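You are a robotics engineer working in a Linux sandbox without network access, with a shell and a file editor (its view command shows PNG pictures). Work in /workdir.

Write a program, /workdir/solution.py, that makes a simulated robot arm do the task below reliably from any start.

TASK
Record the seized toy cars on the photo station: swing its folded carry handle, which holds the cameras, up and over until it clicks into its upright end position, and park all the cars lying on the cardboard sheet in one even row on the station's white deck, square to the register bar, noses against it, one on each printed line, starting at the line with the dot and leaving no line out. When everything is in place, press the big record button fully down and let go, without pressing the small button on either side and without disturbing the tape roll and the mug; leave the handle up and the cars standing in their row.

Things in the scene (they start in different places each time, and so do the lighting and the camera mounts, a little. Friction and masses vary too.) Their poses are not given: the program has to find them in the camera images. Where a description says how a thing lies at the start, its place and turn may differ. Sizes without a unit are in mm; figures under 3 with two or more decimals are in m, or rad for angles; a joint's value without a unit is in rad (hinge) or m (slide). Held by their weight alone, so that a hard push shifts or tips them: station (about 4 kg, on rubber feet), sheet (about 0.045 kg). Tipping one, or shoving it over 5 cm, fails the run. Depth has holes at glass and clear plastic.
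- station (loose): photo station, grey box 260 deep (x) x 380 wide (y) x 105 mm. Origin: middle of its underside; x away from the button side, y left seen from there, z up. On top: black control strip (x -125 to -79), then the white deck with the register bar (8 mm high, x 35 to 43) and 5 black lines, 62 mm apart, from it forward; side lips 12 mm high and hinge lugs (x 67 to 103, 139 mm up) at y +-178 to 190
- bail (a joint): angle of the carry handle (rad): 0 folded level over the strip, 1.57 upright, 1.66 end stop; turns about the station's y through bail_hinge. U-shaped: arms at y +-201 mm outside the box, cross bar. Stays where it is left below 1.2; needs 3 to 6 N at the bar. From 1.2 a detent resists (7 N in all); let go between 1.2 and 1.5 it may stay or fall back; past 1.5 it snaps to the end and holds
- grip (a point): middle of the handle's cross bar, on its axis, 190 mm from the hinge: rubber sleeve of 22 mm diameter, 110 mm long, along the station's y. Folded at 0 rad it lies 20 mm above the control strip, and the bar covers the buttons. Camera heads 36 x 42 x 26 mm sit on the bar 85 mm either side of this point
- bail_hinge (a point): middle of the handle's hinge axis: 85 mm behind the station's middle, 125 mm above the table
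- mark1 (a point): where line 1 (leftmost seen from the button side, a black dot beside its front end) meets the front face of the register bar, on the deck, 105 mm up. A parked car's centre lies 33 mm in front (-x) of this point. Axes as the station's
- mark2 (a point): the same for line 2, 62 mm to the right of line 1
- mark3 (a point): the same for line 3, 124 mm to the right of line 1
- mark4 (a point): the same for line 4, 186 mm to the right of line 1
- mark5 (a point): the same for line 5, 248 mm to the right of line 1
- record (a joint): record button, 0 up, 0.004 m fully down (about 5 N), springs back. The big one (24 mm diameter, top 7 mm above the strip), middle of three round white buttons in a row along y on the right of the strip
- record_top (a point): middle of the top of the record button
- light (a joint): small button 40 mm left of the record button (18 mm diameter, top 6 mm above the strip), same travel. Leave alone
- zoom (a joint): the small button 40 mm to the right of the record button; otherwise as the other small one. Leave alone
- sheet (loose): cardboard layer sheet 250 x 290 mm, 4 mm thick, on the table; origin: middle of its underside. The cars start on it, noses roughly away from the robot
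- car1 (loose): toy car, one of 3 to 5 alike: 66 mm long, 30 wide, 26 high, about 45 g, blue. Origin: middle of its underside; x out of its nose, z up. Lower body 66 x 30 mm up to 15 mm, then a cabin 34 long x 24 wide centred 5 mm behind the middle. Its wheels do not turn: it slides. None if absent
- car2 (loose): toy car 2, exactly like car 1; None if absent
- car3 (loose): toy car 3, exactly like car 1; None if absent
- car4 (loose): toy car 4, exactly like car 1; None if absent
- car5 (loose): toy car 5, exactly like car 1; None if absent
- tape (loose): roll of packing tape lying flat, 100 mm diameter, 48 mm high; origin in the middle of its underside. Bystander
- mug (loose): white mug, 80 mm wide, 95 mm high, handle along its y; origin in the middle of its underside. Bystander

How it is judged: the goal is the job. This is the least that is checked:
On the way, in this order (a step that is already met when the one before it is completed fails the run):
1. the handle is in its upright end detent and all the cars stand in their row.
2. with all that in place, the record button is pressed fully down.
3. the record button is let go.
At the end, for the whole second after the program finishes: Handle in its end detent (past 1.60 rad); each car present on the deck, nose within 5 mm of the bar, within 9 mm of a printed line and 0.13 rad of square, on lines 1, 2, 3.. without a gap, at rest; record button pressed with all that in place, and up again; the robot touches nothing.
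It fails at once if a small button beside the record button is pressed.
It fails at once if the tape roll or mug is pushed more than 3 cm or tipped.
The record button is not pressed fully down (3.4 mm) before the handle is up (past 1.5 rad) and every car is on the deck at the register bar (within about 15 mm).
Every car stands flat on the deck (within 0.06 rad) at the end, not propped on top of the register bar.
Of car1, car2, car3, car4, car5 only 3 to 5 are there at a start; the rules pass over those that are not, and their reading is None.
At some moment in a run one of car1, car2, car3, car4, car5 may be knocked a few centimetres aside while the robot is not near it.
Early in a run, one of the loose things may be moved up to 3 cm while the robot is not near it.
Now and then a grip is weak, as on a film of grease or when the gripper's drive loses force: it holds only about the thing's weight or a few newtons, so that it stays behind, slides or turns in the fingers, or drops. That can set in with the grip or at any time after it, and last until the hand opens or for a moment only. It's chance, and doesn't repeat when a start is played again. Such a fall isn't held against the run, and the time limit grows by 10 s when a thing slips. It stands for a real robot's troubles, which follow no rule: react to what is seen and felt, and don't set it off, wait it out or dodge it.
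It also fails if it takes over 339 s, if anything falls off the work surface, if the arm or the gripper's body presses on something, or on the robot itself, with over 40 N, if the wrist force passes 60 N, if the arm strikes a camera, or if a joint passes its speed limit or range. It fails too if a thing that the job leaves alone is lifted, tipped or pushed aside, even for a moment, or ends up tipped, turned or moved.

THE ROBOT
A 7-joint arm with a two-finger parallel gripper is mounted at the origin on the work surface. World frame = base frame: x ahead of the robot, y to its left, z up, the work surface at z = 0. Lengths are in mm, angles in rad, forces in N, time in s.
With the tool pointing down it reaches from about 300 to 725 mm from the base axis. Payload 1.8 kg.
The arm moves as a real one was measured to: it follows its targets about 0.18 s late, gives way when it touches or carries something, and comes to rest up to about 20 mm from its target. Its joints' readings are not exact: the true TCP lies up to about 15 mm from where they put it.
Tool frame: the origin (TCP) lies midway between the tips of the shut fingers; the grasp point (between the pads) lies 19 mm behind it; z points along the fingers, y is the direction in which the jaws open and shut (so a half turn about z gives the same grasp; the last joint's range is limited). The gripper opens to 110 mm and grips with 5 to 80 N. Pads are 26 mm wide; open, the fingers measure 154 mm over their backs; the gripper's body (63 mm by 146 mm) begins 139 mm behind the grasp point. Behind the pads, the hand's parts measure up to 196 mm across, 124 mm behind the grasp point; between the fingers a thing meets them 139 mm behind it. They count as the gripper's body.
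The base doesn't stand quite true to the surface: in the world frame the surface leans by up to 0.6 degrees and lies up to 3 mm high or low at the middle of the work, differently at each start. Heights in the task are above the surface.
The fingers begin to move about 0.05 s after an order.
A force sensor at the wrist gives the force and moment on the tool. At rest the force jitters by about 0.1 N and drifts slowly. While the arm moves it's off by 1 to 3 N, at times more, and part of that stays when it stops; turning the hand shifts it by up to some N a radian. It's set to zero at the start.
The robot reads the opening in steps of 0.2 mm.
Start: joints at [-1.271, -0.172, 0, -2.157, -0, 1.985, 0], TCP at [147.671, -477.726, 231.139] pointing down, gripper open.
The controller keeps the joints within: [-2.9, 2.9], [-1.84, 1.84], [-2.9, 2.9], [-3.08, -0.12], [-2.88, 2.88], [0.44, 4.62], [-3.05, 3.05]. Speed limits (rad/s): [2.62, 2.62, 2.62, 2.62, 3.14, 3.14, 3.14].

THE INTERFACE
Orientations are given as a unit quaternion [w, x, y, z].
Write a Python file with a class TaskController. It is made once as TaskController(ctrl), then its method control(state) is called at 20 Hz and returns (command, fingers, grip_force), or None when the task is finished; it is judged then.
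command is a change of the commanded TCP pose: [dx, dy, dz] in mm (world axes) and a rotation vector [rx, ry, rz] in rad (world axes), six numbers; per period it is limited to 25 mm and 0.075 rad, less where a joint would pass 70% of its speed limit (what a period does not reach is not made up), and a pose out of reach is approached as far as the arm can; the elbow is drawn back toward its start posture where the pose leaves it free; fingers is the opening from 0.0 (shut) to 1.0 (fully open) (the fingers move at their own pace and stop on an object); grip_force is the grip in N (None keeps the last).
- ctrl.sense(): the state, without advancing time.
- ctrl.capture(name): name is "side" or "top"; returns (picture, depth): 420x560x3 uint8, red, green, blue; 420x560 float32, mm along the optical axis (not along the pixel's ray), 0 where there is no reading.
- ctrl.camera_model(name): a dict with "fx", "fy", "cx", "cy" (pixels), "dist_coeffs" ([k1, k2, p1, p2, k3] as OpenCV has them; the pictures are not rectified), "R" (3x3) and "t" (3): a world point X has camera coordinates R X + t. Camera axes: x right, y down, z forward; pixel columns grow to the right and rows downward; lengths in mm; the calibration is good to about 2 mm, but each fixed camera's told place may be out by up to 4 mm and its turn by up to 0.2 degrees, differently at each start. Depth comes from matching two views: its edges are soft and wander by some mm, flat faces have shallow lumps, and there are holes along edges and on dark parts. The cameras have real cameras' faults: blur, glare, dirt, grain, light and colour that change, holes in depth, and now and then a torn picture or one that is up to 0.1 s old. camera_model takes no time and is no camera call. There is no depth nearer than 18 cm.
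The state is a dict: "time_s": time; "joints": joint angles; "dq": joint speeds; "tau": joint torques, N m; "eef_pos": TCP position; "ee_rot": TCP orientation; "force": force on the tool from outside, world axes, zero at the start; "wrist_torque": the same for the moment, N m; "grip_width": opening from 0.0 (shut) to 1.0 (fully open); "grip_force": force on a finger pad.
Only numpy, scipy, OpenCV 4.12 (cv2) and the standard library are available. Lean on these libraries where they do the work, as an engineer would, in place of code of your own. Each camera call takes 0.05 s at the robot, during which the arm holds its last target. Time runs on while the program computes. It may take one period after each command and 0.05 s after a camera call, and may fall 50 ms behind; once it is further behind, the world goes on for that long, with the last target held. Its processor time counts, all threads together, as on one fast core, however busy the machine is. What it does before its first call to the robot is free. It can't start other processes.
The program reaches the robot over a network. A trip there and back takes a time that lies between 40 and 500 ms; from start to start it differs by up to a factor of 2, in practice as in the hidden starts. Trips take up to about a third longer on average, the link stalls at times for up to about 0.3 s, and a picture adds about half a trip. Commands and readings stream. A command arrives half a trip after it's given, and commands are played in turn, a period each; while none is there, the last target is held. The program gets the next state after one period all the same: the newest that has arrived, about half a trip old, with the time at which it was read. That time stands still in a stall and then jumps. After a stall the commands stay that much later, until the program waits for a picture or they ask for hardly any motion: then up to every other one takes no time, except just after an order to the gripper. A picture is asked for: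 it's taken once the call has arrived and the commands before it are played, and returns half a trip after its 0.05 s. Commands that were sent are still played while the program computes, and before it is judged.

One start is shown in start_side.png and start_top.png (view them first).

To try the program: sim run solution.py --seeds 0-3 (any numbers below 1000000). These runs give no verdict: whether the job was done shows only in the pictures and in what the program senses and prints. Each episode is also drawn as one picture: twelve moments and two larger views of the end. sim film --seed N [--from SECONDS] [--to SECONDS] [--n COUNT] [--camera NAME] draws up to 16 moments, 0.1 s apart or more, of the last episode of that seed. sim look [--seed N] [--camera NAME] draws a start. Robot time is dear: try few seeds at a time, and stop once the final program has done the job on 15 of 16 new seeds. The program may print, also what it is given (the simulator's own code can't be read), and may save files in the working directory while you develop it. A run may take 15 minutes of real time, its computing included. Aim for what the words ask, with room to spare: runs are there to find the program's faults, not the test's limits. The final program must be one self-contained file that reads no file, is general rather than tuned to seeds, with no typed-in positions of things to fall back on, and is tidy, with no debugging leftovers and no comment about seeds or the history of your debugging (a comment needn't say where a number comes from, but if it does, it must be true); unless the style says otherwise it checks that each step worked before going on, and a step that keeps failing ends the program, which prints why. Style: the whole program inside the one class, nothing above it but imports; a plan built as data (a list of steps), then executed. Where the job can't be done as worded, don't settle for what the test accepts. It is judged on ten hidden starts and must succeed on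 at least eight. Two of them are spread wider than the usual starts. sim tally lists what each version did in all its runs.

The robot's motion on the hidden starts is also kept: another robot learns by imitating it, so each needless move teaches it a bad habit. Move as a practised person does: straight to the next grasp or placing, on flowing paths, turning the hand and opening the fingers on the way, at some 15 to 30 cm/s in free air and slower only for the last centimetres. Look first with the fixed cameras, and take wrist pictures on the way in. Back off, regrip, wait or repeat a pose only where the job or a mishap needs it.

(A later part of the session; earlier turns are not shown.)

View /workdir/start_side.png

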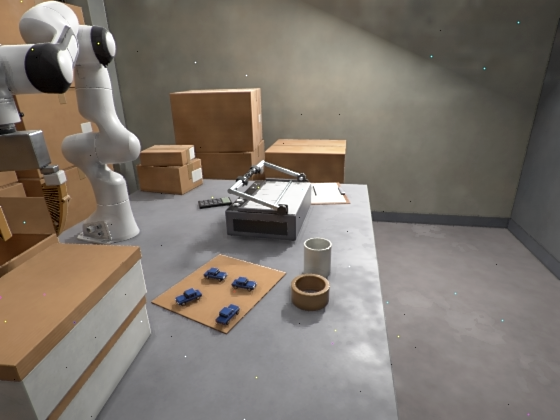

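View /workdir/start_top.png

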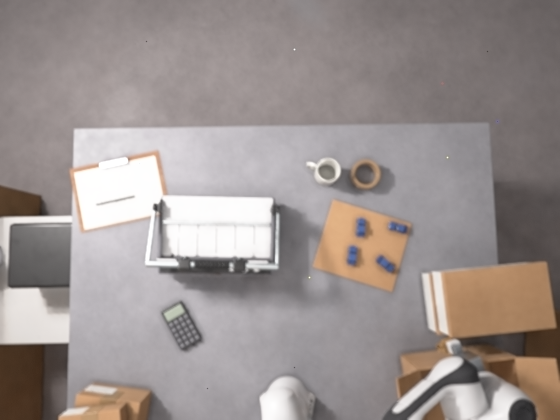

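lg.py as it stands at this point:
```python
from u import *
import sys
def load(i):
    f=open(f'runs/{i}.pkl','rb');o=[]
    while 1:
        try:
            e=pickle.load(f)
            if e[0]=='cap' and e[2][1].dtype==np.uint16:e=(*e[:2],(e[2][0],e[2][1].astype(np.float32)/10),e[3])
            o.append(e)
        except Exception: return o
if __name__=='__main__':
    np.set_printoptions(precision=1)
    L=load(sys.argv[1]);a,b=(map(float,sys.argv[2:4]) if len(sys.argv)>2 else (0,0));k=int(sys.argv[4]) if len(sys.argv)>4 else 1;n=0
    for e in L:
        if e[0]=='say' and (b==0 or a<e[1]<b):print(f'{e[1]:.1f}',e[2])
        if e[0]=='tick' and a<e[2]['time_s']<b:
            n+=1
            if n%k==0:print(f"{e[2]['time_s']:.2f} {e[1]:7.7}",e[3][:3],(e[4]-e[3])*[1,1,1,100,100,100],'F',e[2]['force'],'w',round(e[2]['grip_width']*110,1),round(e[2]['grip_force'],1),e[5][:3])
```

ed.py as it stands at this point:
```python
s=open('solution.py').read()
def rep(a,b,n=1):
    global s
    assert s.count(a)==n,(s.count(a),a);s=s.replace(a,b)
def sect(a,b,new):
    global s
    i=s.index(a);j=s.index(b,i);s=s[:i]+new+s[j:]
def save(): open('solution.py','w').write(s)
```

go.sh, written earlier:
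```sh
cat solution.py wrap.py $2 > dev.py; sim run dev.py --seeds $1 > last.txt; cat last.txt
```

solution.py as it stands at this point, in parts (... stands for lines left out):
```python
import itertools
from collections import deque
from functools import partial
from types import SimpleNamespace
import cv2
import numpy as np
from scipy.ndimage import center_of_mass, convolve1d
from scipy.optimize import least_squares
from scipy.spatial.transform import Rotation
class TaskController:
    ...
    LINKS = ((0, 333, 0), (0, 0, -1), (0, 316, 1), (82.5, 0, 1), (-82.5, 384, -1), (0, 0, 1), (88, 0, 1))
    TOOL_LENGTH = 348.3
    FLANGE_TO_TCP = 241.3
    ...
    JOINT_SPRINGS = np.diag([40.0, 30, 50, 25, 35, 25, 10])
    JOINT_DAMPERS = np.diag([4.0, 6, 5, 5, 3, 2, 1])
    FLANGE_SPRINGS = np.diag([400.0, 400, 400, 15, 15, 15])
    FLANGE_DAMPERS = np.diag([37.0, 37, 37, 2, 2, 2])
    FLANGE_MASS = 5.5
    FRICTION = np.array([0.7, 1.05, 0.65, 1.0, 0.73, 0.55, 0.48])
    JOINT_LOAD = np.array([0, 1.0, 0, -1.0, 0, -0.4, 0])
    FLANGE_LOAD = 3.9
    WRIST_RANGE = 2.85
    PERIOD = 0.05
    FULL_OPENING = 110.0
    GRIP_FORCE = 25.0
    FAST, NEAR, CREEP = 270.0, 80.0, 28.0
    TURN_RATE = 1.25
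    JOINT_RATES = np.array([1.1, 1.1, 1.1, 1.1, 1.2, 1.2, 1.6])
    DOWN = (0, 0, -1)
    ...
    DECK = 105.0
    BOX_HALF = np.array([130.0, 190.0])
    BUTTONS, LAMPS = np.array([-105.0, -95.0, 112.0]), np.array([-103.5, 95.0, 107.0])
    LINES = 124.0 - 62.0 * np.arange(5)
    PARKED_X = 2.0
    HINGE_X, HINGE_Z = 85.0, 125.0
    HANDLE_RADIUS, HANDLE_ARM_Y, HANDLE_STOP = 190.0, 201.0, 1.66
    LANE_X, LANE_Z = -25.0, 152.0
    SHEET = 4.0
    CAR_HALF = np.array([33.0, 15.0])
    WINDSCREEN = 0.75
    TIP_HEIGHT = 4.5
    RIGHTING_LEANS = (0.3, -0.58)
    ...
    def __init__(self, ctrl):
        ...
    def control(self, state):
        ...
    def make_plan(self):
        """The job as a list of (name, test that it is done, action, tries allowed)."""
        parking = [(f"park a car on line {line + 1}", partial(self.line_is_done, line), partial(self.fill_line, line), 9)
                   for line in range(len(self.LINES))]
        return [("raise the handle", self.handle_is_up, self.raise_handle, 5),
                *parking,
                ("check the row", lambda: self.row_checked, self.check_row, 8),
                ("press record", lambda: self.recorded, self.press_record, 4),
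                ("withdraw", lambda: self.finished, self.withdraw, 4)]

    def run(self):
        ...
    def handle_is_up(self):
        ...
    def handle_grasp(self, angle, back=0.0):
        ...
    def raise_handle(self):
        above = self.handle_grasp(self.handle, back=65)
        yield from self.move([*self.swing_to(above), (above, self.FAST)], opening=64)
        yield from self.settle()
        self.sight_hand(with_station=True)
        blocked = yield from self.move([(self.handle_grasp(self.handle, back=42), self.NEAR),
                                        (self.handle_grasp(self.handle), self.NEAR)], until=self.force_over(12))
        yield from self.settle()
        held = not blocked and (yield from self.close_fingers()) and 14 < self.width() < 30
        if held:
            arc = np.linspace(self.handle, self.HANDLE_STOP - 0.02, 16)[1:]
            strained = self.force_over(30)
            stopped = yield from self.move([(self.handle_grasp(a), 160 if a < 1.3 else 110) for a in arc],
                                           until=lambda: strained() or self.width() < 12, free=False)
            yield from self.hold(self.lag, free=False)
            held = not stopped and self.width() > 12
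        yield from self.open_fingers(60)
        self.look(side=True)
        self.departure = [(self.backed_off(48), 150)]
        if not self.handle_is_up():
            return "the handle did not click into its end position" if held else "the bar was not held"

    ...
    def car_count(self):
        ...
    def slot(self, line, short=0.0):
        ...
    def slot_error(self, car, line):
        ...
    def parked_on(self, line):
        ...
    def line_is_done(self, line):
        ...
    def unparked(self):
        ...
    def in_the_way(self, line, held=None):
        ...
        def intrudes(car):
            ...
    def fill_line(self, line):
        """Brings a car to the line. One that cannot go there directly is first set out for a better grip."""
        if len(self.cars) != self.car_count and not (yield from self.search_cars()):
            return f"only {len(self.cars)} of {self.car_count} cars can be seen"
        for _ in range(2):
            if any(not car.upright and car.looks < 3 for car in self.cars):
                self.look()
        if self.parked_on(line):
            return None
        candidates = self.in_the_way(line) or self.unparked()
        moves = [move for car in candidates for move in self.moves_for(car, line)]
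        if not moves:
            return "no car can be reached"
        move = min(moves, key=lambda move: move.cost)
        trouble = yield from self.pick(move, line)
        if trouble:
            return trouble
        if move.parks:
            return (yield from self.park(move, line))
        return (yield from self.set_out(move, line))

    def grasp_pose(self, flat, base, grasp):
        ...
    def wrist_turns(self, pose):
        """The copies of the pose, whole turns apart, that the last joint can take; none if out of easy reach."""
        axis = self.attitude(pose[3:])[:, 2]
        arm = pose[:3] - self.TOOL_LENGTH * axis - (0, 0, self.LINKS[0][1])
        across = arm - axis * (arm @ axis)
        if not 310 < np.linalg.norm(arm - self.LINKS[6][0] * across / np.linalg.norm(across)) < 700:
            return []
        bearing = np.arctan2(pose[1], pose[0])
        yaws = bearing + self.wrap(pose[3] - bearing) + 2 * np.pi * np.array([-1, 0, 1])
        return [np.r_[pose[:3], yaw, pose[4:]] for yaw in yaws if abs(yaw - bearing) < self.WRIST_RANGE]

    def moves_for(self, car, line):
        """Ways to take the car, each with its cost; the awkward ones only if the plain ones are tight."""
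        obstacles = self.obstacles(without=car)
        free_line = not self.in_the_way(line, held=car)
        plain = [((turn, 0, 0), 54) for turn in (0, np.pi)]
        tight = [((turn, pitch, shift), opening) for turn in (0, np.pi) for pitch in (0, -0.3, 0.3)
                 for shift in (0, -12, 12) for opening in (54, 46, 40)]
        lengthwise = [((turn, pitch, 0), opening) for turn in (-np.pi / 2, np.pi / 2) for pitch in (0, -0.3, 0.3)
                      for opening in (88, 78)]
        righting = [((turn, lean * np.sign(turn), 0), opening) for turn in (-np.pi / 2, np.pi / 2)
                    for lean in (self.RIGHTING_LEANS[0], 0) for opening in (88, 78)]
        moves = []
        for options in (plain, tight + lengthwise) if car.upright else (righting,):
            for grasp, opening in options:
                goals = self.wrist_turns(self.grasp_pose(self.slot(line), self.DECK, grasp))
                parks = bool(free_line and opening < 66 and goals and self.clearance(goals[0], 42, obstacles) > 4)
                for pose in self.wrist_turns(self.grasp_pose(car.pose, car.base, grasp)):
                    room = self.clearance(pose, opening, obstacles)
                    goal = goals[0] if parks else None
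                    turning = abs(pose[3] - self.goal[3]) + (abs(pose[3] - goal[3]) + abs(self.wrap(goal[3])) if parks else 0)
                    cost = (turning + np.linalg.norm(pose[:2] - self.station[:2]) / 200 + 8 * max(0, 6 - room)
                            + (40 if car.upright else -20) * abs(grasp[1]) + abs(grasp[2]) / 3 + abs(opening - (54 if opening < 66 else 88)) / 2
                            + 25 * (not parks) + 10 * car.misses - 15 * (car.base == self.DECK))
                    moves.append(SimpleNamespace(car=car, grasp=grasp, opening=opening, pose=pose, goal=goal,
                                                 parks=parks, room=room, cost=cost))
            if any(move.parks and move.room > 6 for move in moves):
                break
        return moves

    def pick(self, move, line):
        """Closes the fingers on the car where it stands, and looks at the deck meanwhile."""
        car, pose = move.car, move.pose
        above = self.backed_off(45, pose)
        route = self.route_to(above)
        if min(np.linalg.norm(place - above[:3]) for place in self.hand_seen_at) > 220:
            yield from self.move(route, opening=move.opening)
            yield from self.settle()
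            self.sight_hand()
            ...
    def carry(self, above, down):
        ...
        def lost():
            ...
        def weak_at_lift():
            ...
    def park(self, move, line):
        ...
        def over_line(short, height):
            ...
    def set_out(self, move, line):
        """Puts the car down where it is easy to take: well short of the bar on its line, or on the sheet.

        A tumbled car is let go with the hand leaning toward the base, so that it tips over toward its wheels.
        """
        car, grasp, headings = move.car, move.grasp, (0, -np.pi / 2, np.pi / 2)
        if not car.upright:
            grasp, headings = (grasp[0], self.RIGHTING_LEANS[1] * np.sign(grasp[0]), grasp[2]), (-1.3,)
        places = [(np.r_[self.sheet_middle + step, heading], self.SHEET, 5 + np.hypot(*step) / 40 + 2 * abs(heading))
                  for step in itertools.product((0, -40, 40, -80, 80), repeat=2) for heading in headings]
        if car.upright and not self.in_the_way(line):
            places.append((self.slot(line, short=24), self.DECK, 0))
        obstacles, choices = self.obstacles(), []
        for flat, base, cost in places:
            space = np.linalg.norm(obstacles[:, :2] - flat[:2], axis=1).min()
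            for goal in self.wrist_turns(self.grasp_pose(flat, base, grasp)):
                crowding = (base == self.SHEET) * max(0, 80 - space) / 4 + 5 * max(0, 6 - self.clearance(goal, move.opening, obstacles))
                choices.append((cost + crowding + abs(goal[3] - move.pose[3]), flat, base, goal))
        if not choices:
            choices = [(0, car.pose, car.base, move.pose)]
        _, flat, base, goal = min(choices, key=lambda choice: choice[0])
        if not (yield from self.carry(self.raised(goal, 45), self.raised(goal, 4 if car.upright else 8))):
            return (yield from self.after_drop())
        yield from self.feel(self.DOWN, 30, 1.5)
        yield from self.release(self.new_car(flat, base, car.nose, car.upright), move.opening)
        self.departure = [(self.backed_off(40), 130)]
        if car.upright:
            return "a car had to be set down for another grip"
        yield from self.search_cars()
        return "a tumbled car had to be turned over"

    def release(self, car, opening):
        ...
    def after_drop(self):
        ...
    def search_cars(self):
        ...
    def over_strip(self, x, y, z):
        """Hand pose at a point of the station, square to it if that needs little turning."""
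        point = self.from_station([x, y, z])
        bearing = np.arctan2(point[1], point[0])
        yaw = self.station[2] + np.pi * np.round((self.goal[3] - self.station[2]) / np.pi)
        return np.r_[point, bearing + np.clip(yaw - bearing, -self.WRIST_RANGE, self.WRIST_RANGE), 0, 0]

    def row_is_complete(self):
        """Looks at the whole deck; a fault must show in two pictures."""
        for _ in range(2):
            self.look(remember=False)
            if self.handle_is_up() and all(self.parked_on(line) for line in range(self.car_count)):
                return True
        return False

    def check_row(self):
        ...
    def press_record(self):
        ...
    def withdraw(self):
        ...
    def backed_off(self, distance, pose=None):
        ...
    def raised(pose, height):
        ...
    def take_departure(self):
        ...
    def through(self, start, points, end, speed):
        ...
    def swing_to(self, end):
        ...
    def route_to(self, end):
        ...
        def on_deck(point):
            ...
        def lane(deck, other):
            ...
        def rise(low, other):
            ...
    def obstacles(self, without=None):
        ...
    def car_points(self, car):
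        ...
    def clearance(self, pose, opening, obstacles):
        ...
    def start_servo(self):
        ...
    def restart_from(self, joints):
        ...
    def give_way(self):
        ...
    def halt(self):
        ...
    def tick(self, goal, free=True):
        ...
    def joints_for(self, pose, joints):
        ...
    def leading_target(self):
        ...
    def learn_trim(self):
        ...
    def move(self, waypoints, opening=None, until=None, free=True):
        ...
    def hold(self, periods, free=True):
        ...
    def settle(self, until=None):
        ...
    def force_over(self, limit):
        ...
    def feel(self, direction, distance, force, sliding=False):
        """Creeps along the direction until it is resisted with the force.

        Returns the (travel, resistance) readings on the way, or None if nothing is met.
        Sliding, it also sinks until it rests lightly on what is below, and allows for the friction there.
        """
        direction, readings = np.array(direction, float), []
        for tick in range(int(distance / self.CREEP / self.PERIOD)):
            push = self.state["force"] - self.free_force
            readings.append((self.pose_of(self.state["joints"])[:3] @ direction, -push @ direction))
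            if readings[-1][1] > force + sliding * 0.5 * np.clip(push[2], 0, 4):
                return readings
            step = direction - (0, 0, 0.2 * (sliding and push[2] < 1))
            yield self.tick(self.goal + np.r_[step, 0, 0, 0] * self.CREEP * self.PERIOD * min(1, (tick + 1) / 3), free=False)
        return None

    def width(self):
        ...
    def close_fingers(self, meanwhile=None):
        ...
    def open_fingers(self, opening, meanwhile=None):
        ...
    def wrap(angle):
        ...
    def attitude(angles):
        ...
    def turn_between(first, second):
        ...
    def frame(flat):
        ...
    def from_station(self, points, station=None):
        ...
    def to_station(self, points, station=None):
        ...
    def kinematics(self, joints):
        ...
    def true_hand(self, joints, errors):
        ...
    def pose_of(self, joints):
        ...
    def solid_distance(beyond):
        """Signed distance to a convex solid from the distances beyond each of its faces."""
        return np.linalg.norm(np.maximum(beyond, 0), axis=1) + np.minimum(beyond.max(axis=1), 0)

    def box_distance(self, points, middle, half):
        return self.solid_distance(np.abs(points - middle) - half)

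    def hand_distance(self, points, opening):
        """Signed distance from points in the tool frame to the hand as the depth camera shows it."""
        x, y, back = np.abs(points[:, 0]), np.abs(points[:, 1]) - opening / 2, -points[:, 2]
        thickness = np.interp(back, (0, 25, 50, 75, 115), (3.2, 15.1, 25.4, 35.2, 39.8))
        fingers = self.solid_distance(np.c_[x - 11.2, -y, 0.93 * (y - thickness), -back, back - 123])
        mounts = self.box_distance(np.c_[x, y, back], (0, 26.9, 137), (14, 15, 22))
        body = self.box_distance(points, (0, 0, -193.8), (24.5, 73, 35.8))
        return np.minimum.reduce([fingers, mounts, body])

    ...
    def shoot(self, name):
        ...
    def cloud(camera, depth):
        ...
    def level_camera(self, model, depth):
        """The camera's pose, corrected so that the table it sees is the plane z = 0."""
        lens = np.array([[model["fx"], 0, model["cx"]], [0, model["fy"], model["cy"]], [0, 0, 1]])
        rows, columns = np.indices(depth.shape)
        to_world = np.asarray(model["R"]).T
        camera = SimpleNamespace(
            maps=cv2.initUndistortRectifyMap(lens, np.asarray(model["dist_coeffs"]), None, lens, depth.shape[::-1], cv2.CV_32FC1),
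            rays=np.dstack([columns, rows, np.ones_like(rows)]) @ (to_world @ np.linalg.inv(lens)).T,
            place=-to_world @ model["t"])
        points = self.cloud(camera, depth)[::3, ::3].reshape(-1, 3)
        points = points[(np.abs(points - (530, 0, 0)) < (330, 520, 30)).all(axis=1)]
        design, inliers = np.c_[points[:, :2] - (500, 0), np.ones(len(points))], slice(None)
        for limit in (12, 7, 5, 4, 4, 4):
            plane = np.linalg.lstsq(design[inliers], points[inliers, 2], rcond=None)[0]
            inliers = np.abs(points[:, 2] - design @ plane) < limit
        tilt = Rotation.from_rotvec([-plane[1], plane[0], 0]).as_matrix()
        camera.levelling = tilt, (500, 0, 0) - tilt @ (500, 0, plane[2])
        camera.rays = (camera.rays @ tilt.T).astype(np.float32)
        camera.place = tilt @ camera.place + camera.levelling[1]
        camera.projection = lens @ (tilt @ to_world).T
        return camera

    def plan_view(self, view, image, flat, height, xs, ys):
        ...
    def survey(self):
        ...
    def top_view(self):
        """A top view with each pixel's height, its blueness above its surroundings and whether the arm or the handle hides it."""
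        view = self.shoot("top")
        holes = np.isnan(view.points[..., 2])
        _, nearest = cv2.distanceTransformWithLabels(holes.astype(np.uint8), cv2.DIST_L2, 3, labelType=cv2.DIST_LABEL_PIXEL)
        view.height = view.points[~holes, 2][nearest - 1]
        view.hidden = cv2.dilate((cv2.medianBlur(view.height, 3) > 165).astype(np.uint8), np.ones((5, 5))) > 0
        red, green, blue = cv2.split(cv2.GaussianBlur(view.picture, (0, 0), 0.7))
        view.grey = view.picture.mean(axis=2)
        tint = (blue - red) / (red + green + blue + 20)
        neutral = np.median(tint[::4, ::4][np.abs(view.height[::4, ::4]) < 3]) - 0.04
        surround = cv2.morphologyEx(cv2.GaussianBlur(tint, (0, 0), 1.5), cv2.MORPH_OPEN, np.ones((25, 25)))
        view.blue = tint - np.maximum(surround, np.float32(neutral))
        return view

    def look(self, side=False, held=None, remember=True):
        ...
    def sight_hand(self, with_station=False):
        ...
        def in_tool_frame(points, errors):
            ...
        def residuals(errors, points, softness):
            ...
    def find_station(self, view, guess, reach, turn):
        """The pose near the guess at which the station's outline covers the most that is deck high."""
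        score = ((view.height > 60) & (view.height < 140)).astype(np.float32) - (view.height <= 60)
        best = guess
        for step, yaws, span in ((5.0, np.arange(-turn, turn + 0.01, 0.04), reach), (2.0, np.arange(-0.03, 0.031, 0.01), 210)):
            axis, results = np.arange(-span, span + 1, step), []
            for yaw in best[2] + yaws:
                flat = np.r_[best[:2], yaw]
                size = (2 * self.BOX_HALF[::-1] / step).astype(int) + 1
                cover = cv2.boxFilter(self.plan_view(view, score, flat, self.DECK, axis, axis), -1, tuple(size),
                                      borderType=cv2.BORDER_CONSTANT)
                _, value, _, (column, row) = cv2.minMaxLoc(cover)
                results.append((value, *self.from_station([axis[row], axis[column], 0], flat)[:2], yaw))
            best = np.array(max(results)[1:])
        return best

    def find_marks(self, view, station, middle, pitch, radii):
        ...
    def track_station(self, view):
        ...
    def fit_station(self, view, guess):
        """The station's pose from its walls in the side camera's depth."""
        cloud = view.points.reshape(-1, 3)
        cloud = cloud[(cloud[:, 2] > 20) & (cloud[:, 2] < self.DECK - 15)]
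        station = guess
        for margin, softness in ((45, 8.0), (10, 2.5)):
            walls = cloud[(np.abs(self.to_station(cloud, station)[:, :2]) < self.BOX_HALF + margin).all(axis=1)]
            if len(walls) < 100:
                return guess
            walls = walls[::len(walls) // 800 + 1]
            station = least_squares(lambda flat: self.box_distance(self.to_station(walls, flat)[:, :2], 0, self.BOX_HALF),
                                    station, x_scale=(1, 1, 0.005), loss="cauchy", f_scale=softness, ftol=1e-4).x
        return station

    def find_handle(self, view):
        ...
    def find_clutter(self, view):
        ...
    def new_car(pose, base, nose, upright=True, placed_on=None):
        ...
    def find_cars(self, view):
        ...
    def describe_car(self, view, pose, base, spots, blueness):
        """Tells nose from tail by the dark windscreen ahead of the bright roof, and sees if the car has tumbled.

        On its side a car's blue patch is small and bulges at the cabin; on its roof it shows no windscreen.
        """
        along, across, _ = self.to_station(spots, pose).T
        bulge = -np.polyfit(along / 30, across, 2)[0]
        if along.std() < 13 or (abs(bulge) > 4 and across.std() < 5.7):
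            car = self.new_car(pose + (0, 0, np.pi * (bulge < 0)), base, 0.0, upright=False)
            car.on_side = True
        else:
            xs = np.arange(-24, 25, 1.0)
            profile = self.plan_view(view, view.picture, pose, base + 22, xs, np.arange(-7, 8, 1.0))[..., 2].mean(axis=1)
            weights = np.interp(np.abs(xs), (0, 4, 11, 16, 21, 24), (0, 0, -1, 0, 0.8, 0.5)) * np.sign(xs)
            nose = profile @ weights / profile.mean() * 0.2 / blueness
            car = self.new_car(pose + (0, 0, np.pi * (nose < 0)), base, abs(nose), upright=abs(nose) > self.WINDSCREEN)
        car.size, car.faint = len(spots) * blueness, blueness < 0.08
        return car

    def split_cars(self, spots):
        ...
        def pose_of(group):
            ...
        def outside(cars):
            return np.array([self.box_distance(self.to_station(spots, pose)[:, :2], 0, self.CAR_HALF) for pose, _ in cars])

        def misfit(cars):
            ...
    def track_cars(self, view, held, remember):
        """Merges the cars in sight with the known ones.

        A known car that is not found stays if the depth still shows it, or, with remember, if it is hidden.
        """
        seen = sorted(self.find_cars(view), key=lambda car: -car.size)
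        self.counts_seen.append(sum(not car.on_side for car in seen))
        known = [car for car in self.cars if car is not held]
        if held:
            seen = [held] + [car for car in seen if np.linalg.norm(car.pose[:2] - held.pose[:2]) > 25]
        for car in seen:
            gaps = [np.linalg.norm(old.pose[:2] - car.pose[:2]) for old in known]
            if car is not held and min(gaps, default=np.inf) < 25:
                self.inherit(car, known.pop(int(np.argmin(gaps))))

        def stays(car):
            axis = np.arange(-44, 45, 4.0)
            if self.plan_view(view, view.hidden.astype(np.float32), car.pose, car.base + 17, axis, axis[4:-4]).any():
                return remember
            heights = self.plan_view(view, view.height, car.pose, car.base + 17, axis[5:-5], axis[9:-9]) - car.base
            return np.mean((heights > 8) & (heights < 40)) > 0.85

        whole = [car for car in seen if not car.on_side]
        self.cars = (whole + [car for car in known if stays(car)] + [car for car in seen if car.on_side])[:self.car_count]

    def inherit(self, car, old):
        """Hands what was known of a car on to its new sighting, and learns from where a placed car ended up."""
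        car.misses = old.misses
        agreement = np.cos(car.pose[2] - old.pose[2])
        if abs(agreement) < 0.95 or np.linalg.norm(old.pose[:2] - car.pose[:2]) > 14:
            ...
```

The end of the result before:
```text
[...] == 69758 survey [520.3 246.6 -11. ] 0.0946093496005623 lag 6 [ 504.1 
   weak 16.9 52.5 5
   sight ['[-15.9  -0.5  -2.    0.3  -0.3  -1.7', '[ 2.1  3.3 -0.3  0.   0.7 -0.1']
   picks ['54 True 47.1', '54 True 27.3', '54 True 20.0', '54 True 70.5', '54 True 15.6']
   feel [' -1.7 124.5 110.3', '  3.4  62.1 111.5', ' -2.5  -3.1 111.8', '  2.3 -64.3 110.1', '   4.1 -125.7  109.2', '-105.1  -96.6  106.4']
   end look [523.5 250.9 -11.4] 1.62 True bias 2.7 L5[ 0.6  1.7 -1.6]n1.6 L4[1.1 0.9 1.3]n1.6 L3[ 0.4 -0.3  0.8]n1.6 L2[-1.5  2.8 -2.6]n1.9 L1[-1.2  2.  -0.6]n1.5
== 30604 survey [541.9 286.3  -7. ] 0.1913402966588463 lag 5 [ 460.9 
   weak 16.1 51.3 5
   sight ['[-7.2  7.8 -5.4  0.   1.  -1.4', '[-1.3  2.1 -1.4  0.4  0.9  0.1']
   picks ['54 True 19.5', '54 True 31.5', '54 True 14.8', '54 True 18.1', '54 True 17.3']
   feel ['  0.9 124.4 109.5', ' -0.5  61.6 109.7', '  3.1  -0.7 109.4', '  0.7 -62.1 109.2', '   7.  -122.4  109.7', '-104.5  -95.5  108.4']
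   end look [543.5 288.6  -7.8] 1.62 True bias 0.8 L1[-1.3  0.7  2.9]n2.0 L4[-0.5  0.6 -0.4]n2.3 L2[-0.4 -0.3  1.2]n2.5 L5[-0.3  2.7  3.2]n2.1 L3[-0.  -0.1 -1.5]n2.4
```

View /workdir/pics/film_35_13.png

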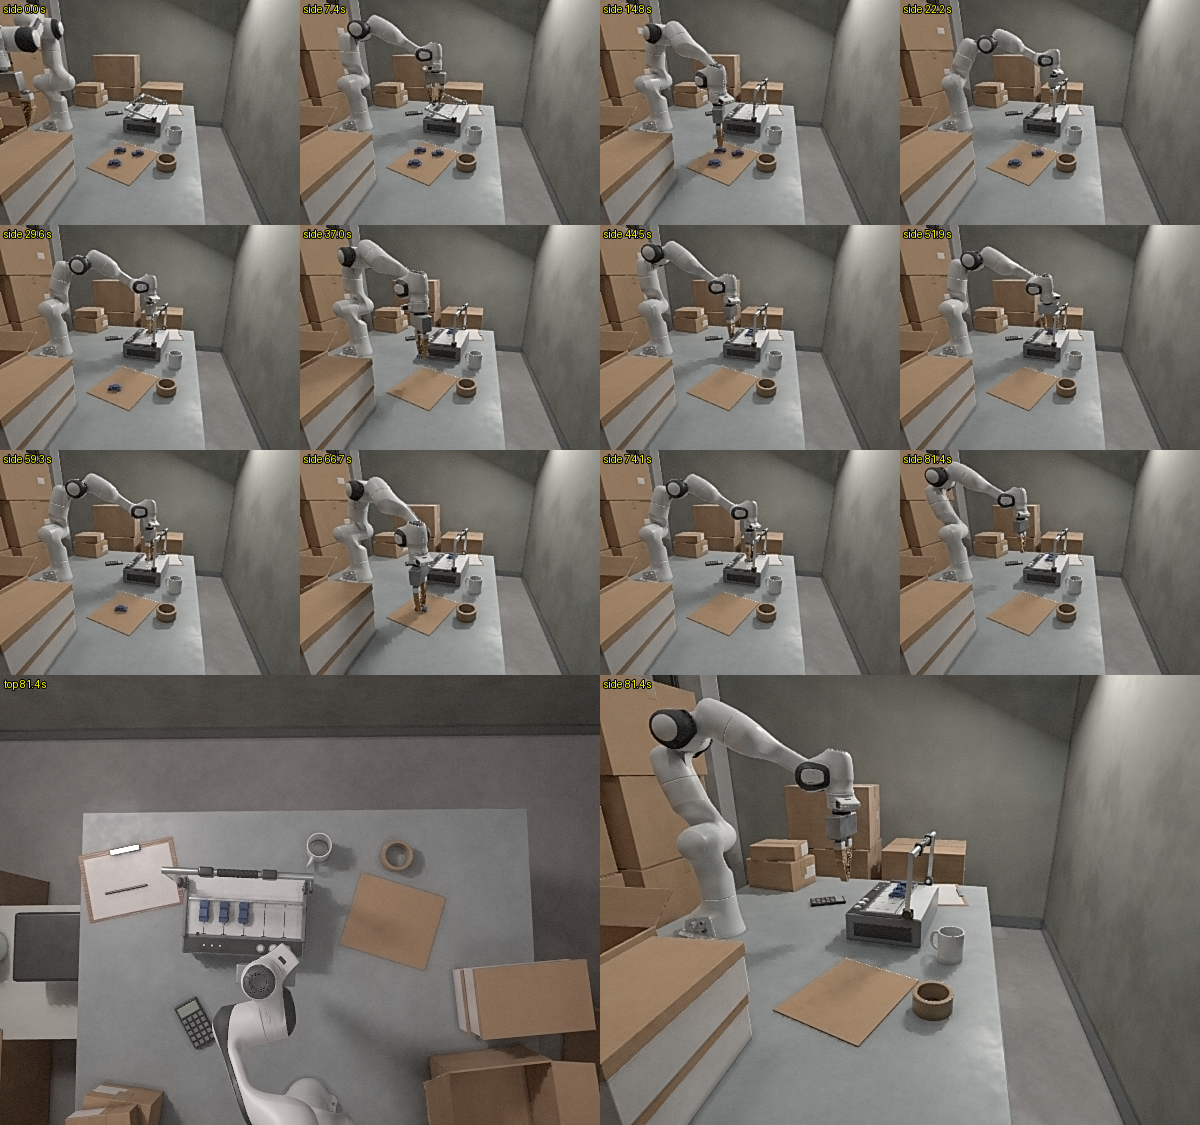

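```bash
cd /workdir && sim film --seed 13 --from 43 --to 47.8 --n 12 --camera top
```

```text
picture: /workdir/pics/part_1_13.png
```

View /workdir/pics/part_1_13.png

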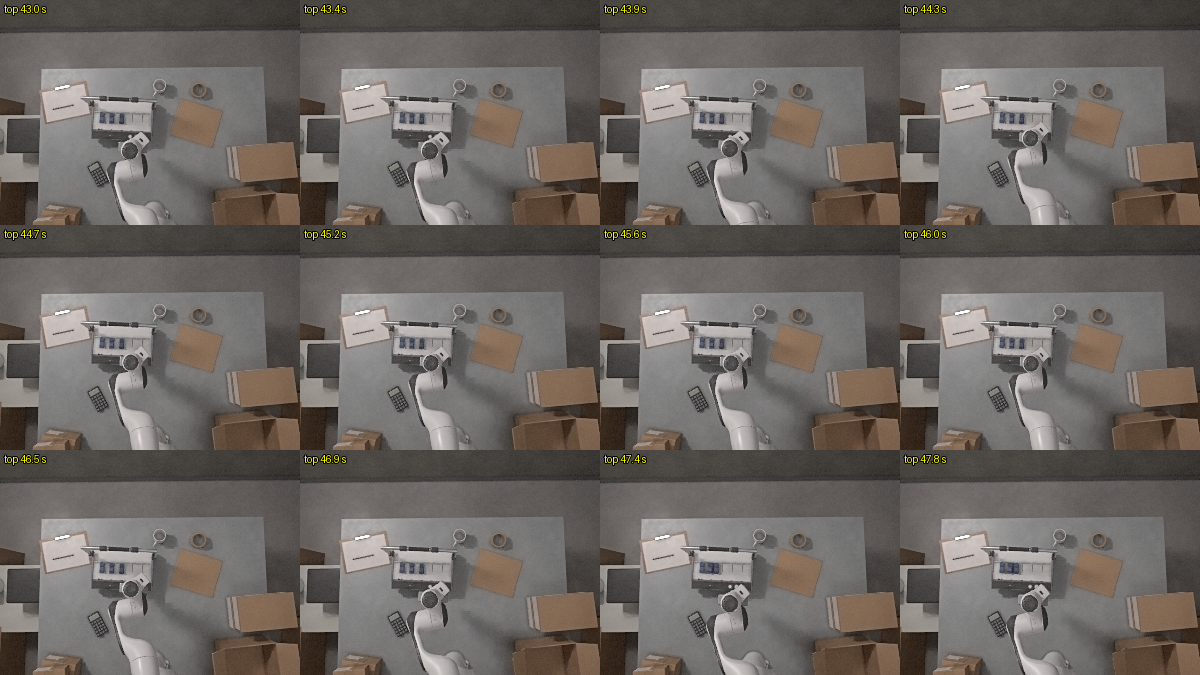

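```bash
cd /workdir && cat > q7.py <<'E'
from lg import *
for i in '15203 75178 69758 30604 78599 14347 66948 35450 26051 32095'.split():
    T=[e for e in load(i) if e[0]=='tick'];q=np.array([e[2]['joints'] for e in T]);g=np.array([e[3] for e in T]);rel=g[:,3]-np.arctan2(g[:,1],g[:,0])
    print(i,np.round([rel.min(),-q[:,6].max(),rel.max(),-q[:,6].min()],2),q.min(0),q.max(0))
E
python3 q7.py; awk 'length>120{print FILENAME": "FNR": "length}' solution.py
```

```text
15203 [-2.1  -2.03  2.11  2.12] [-1.27 -0.3  -0.35 -2.39 -0.14  1.87 -2.12] [ 0.32  0.51  0.53 -1.61  0.16  2.53  2.03]
75178 [-2.2  -2.26  1.76  1.83] [-1.27 -0.55 -0.36 -2.61 -0.11  1.78 -1.83] [ 0.59  0.58  0.62 -1.63  0.19  2.51  2.26]
69758 [-2.25 -2.22  2.51  2.56] [-1.27 -0.46 -0.4  -2.57 -0.14  1.82 -2.56] [ 0.49  0.44  0.64 -1.6   0.14  2.63  2.22]
30604 [-2.25 -2.24  2.78  2.76] [-1.27 -0.39 -0.39 -2.57 -0.2   1.88 -2.76] [ 0.57  0.52  0.61 -1.53  0.11  2.63  2.24]
78599 [-2.58 -2.48  2.06  2.37] [-1.27 -0.32 -0.33 -2.42 -0.17  1.88 -2.37] [ 0.41  0.64  0.53 -1.54  0.35  2.48  2.48]
14347 [-2.04 -2.07  2.47  2.52] [-1.27 -0.4  -0.26 -2.51 -0.12  1.86 -2.52] [ 0.51  0.52  0.57 -1.64  0.11  2.61  2.07]
66948 [-2.19 -2.11  2.6   2.63] [-1.27 -0.41 -0.33 -2.61 -0.17  1.86 -2.63] [ 0.44  0.46  0.61 -1.6   0.12  2.61  2.11]
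35450 [-2.79 -2.72 -0.    0.  ] [-1.27 -0.31 -0.27 -2.42 -0.13  1.88 -0.  ] [ 0.27  0.56  0.52 -1.64  0.12  2.54  2.72]
26051 [-2.08 -2.06  2.35  2.44] [-1.27 -0.36 -0.31 -2.47 -0.16  1.87 -2.44] [ 0.46  0.48  0.58 -1.59  0.12  2.6   2.06]
32095 [-2.75 -2.68  0.75  0.87] [-1.27 -0.47 -0.43 -2.54 -0.14  1.84 -0.87] [ 0.5   0.71  0.59 -1.48  0.15  2.45  2.68]
solution.py: 86: 121
solution.py: 246: 126
solution.py: 248: 144
solution.py: 353: 136
solution.py: 694: 125
solution.py: 821: 130
solution.py: 866: 130
solution.py: 869: 124
solution.py: 932: 127
solution.py: 983: 122
solution.py: 1053: 121
solution.py: 1067: 123
solution.py: 1114: 122
```

```bash
cd /workdir && cat > e5.py <<'E'
from ed import *
rep('''        parking = [(f"park a car on line {line + 1}", partial(self.line_is_done, line), partial(self.fill_line, line), 9)
                   for line in range(len(self.LINES))]''','''        parking = [(f"park a car on line {line + 1}", partial(self.line_is_done, line),
                    partial(self.fill_line, line), 9) for line in range(len(self.LINES))]''')
rep("if abs(yaw - bearing) < self.WRIST_RANGE]","if abs(yaw - bearing) + abs(pose[4]) < self.WRIST_RANGE]")
sect('''        moves = []
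        for options''','    def pick(','''        moves = []
        for options in (plain, tight + lengthwise) if car.upright else (righting,):
            for grasp, opening in options:
                goals = self.wrist_turns(self.grasp_pose(self.slot(line), self.DECK, grasp))
                parks = bool(free_line and opening < 66 and goals and self.clearance(goals[0], 42, obstacles) > 4)
                moves += [SimpleNamespace(car=car, grasp=grasp, opening=opening, pose=pose, parks=parks,
                                          goal=goals[0] if parks else None,
                                          room=self.clearance(pose, opening, obstacles))
                          for pose in self.wrist_turns(self.grasp_pose(car.pose, car.base, grasp))]
            if any(move.parks and move.room > 6 for move in moves):
                break
        return moves

    def cost_of(self, move):
        """Prefers short, roomy, plain moves. Cars on the deck go first, as do those that the last line would not suit."""
        car, (_, pitch, shift) = move.car, move.grasp
        turning = abs(move.pose[3] - self.goal[3])
        turning += abs(move.pose[3] - move.goal[3]) + abs(self.wrap(move.goal[3])) if move.parks else 25
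        narrowing = (54 if move.opening < 66 else 88) - move.opening
        awkwardness = (40 if car.upright else -20) * abs(pitch) + abs(shift) / 3 + narrowing / 2
        ends = ((car.pose, car.base), (self.slot(self.car_count - 1), self.DECK))
        can_wait = any(all(self.wrist_turns(self.grasp_pose(*end, (turn, 0, 0))) for end in ends)
                       for turn in (0, np.pi))
        return (turning + np.linalg.norm(move.pose[:2] - self.station[:2]) / 200 + 8 * max(0, 6 - move.room)
                + awkwardness + 10 * car.misses + 8 * can_wait + 15 * (car.base == self.SHEET))

''')
rep('"""Ways to take the car, each with its cost; the awkward','"""Ways to take the car; the awkward')
rep("move = min(moves, key=lambda move: move.cost)","move = min(moves, key=self.cost_of)")
rep('''                crowding = (base == self.SHEET) * max(0, 80 - space) / 4 + 5 * max(0, 6 - self.clearance(goal, move.opening, obstacles))
''','''                room = self.clearance(goal, move.opening, obstacles)
                crowding = (base == self.SHEET) * max(0, 80 - space) / 4 + 5 * max(0, 6 - room)
''')
rep('''        yield from self.settle()
        readings = yield from self.feel(self.DOWN, 42, 7.5)
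        self.departure = [(self.over_strip(x, y, top + 22), 120)]
        if readings:
''','''        yield from self.settle()
        self.departure = [(self.over_strip(x, y, top + 22), 120)]
        if not self.row_is_complete(remember=True):
            self.row_checked = False
            return "the row was disturbed"
        readings = yield from self.feel(self.DOWN, 42, 7.5)
        if readings:
''')
rep('''    def row_is_complete(self):
        """Looks at the whole deck; a fault must show in two pictures."""
        for _ in range(2):
            self.look(remember=False)''','''    def row_is_complete(self, remember=False):
        """Looks at the deck; a fault must show in two pictures. With remember, hidden cars count as unmoved."""
        for _ in range(2):
            self.look(remember=remember)''')
rep('''            yield self.tick(self.goal + np.r_[step, 0, 0, 0] * self.CREEP * self.PERIOD * min(1, (tick + 1) / 3), free=False)
''','''            step *= self.CREEP * self.PERIOD * min(1, (tick + 1) / 3)
            yield self.tick(self.goal + np.r_[step, 0, 0, 0], free=False)
''')
rep('''np.asarray(model["dist_coeffs"]), None, lens, depth.shape[::-1], cv2.CV_32FC1),''','''np.asarray(model["dist_coeffs"]), None, lens,
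                                             depth.shape[::-1], cv2.CV_32FC1),''')
rep('''"""A top view with each pixel's height, its blueness above its surroundings and whether the arm or the handle hides it."""''','''"""A top view with each pixel's height, blueness above its surroundings, and whether something hides it."""''')
rep('''cv2.DIST_L2, 3, labelType=cv2.DIST_LABEL_PIXEL)''','''cv2.DIST_L2, 3,
                                                     labelType=cv2.DIST_LABEL_PIXEL)''')
rep('''        for step, yaws, span in ((5.0, np.arange(-turn, turn + 0.01, 0.04), reach), (2.0, np.arange(-0.03, 0.031, 0.01), 210)):
''','''        coarse, fine = (5.0, np.arange(-turn, turn + 0.01, 0.04), reach), (2.0, np.arange(-0.03, 0.031, 0.01), 210)
        for step, yaws, span in (coarse, fine):
''')
rep('''            station = least_squares(lambda flat: self.box_distance(self.to_station(walls, flat)[:, :2], 0, self.BOX_HALF),
                                    station, x_scale=(1, 1, 0.005), loss="cauchy", f_scale=softness, ftol=1e-4).x''','''            station = least_squares(self.rectangle_distance, station, args=(walls, self.BOX_HALF),
                                    x_scale=(1, 1, 0.005), loss="cauchy", f_scale=softness, ftol=1e-4).x''')
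rep('''    def hand_distance(''','''    def rectangle_distance(self, flat, points, half):
        return self.box_distance(self.to_station(points, flat)[:, :2], 0, half)

    def hand_distance(''')
rep("[self.box_distance(self.to_station(spots, pose)[:, :2], 0, self.CAR_HALF) for","[self.rectangle_distance(pose, spots, self.CAR_HALF) for")
rep('''            profile = self.plan_view(view, view.picture, pose, base + 22, xs, np.arange(-7, 8, 1.0))[..., 2].mean(axis=1)
''','''            roof = self.plan_view(view, view.picture, pose, base + 22, xs, np.arange(-7, 8, 1.0))
            profile = roof[..., 2].mean(axis=1)
''')
rep('''        whole = [car for car in seen if not car.on_side]
        self.cars = (whole + [car for car in known if stays(car)] + [car for car in seen if car.on_side])[:self.car_count]
''','''        self.cars = sorted(seen + [car for car in known if stays(car)], key=lambda car: car.on_side)[:self.car_count]
''')
rep('''"""Prefers short, roomy, plain moves. Cars on the deck go first, as do those that the last line would not suit."""''','''"""Prefers short, roomy, plain moves, and cars that are on the deck or would not suit the last line."""''')
save()
E
python3 e5.py; awk 'length>120{print FILENAME": "FNR": "length}' solution.py; sh go.sh 15-20 | grep -v drawn
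```

```text
seed 15: ran (47.68 s, 0.44 s of it while the program computed)
  peaks (forces smoothed over 0.04 s; joint_speed as a share of its limit): {'wrist_N': 14.01, 'joint_speed': 0.52}
  printed:
    ID 47447
    Done: handle up, 3 cars parked, record pressed.
seed 16: ran (48.49 s, 0.34 s of it while the program computed)
  peaks (forces smoothed over 0.04 s; joint_speed as a share of its limit): {'wrist_N': 14.75, 'joint_speed': 0.51}
  printed:
    ID 82144
    Done: handle up, 3 cars parked, record pressed.
seed 17: ran (52.83 s, 0.32 s of it while the program computed)
  peaks (forces smoothed over 0.04 s; joint_speed as a share of its limit): {'wrist_N': 14.05, 'joint_speed': 0.4}
  printed:
    ID 48484
    39.4 s, check the row: the row is not in order.
    Done: handle up, 3 cars parked, record pressed.
seed 18: ran (47.32 s, 0.33 s of it while the program computed)
  peaks (forces smoothed over 0.04 s; joint_speed as a share of its limit): {'wrist_N': 14.58, 'joint_speed': 0.36}
  printed:
    ID 39285
    Done: handle up, 3 cars parked, record pressed.
seed 19: ran (50.92 s, 0.14 s of it while the program computed)
  peaks (forces smoothed over 0.04 s; joint_speed as a share of its limit): {'wrist_N': 13.79, 'joint_speed': 0.34}
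  printed:
    ID 47884
    Done: handle up, 3 cars parked, record pressed.
seed 20: ran (143.24 s, 2.14 s of it while the program computed)
  peaks (forces smoothed over 0.04 s; joint_speed as a share of its limit): {'wrist_N': 14.2, 'joint_speed': 0.52}
  printed:
    ID 29164
    40.9 s, check the row: the row is not in order.
    55.9 s, park a car on line 4: the car was not between the fingers.
    73.0 s, park a car on line 4: the car was not between the fingers.
    85.4 s, park a car on line 4: the car was not between the fingers.
    95.3 s, park a car on line 4: the car was not between the fingers.
    104.7 s, park a car on line 4: the car was not between the fingers.
    113.5 s, park a car on line 4: the car was not between the fingers.
    125.7 s, park a car on line 4: the car was not between the fingers.
    133.9 s, park a car on line 4: only 4 of 5 cars can be seen.
    141.8 s, park a car on line 4: only 4 of 5 cars can be seen.
    Giving up: could not park a car on line 4: only 4 of 5 cars can be seen.
6 run
```

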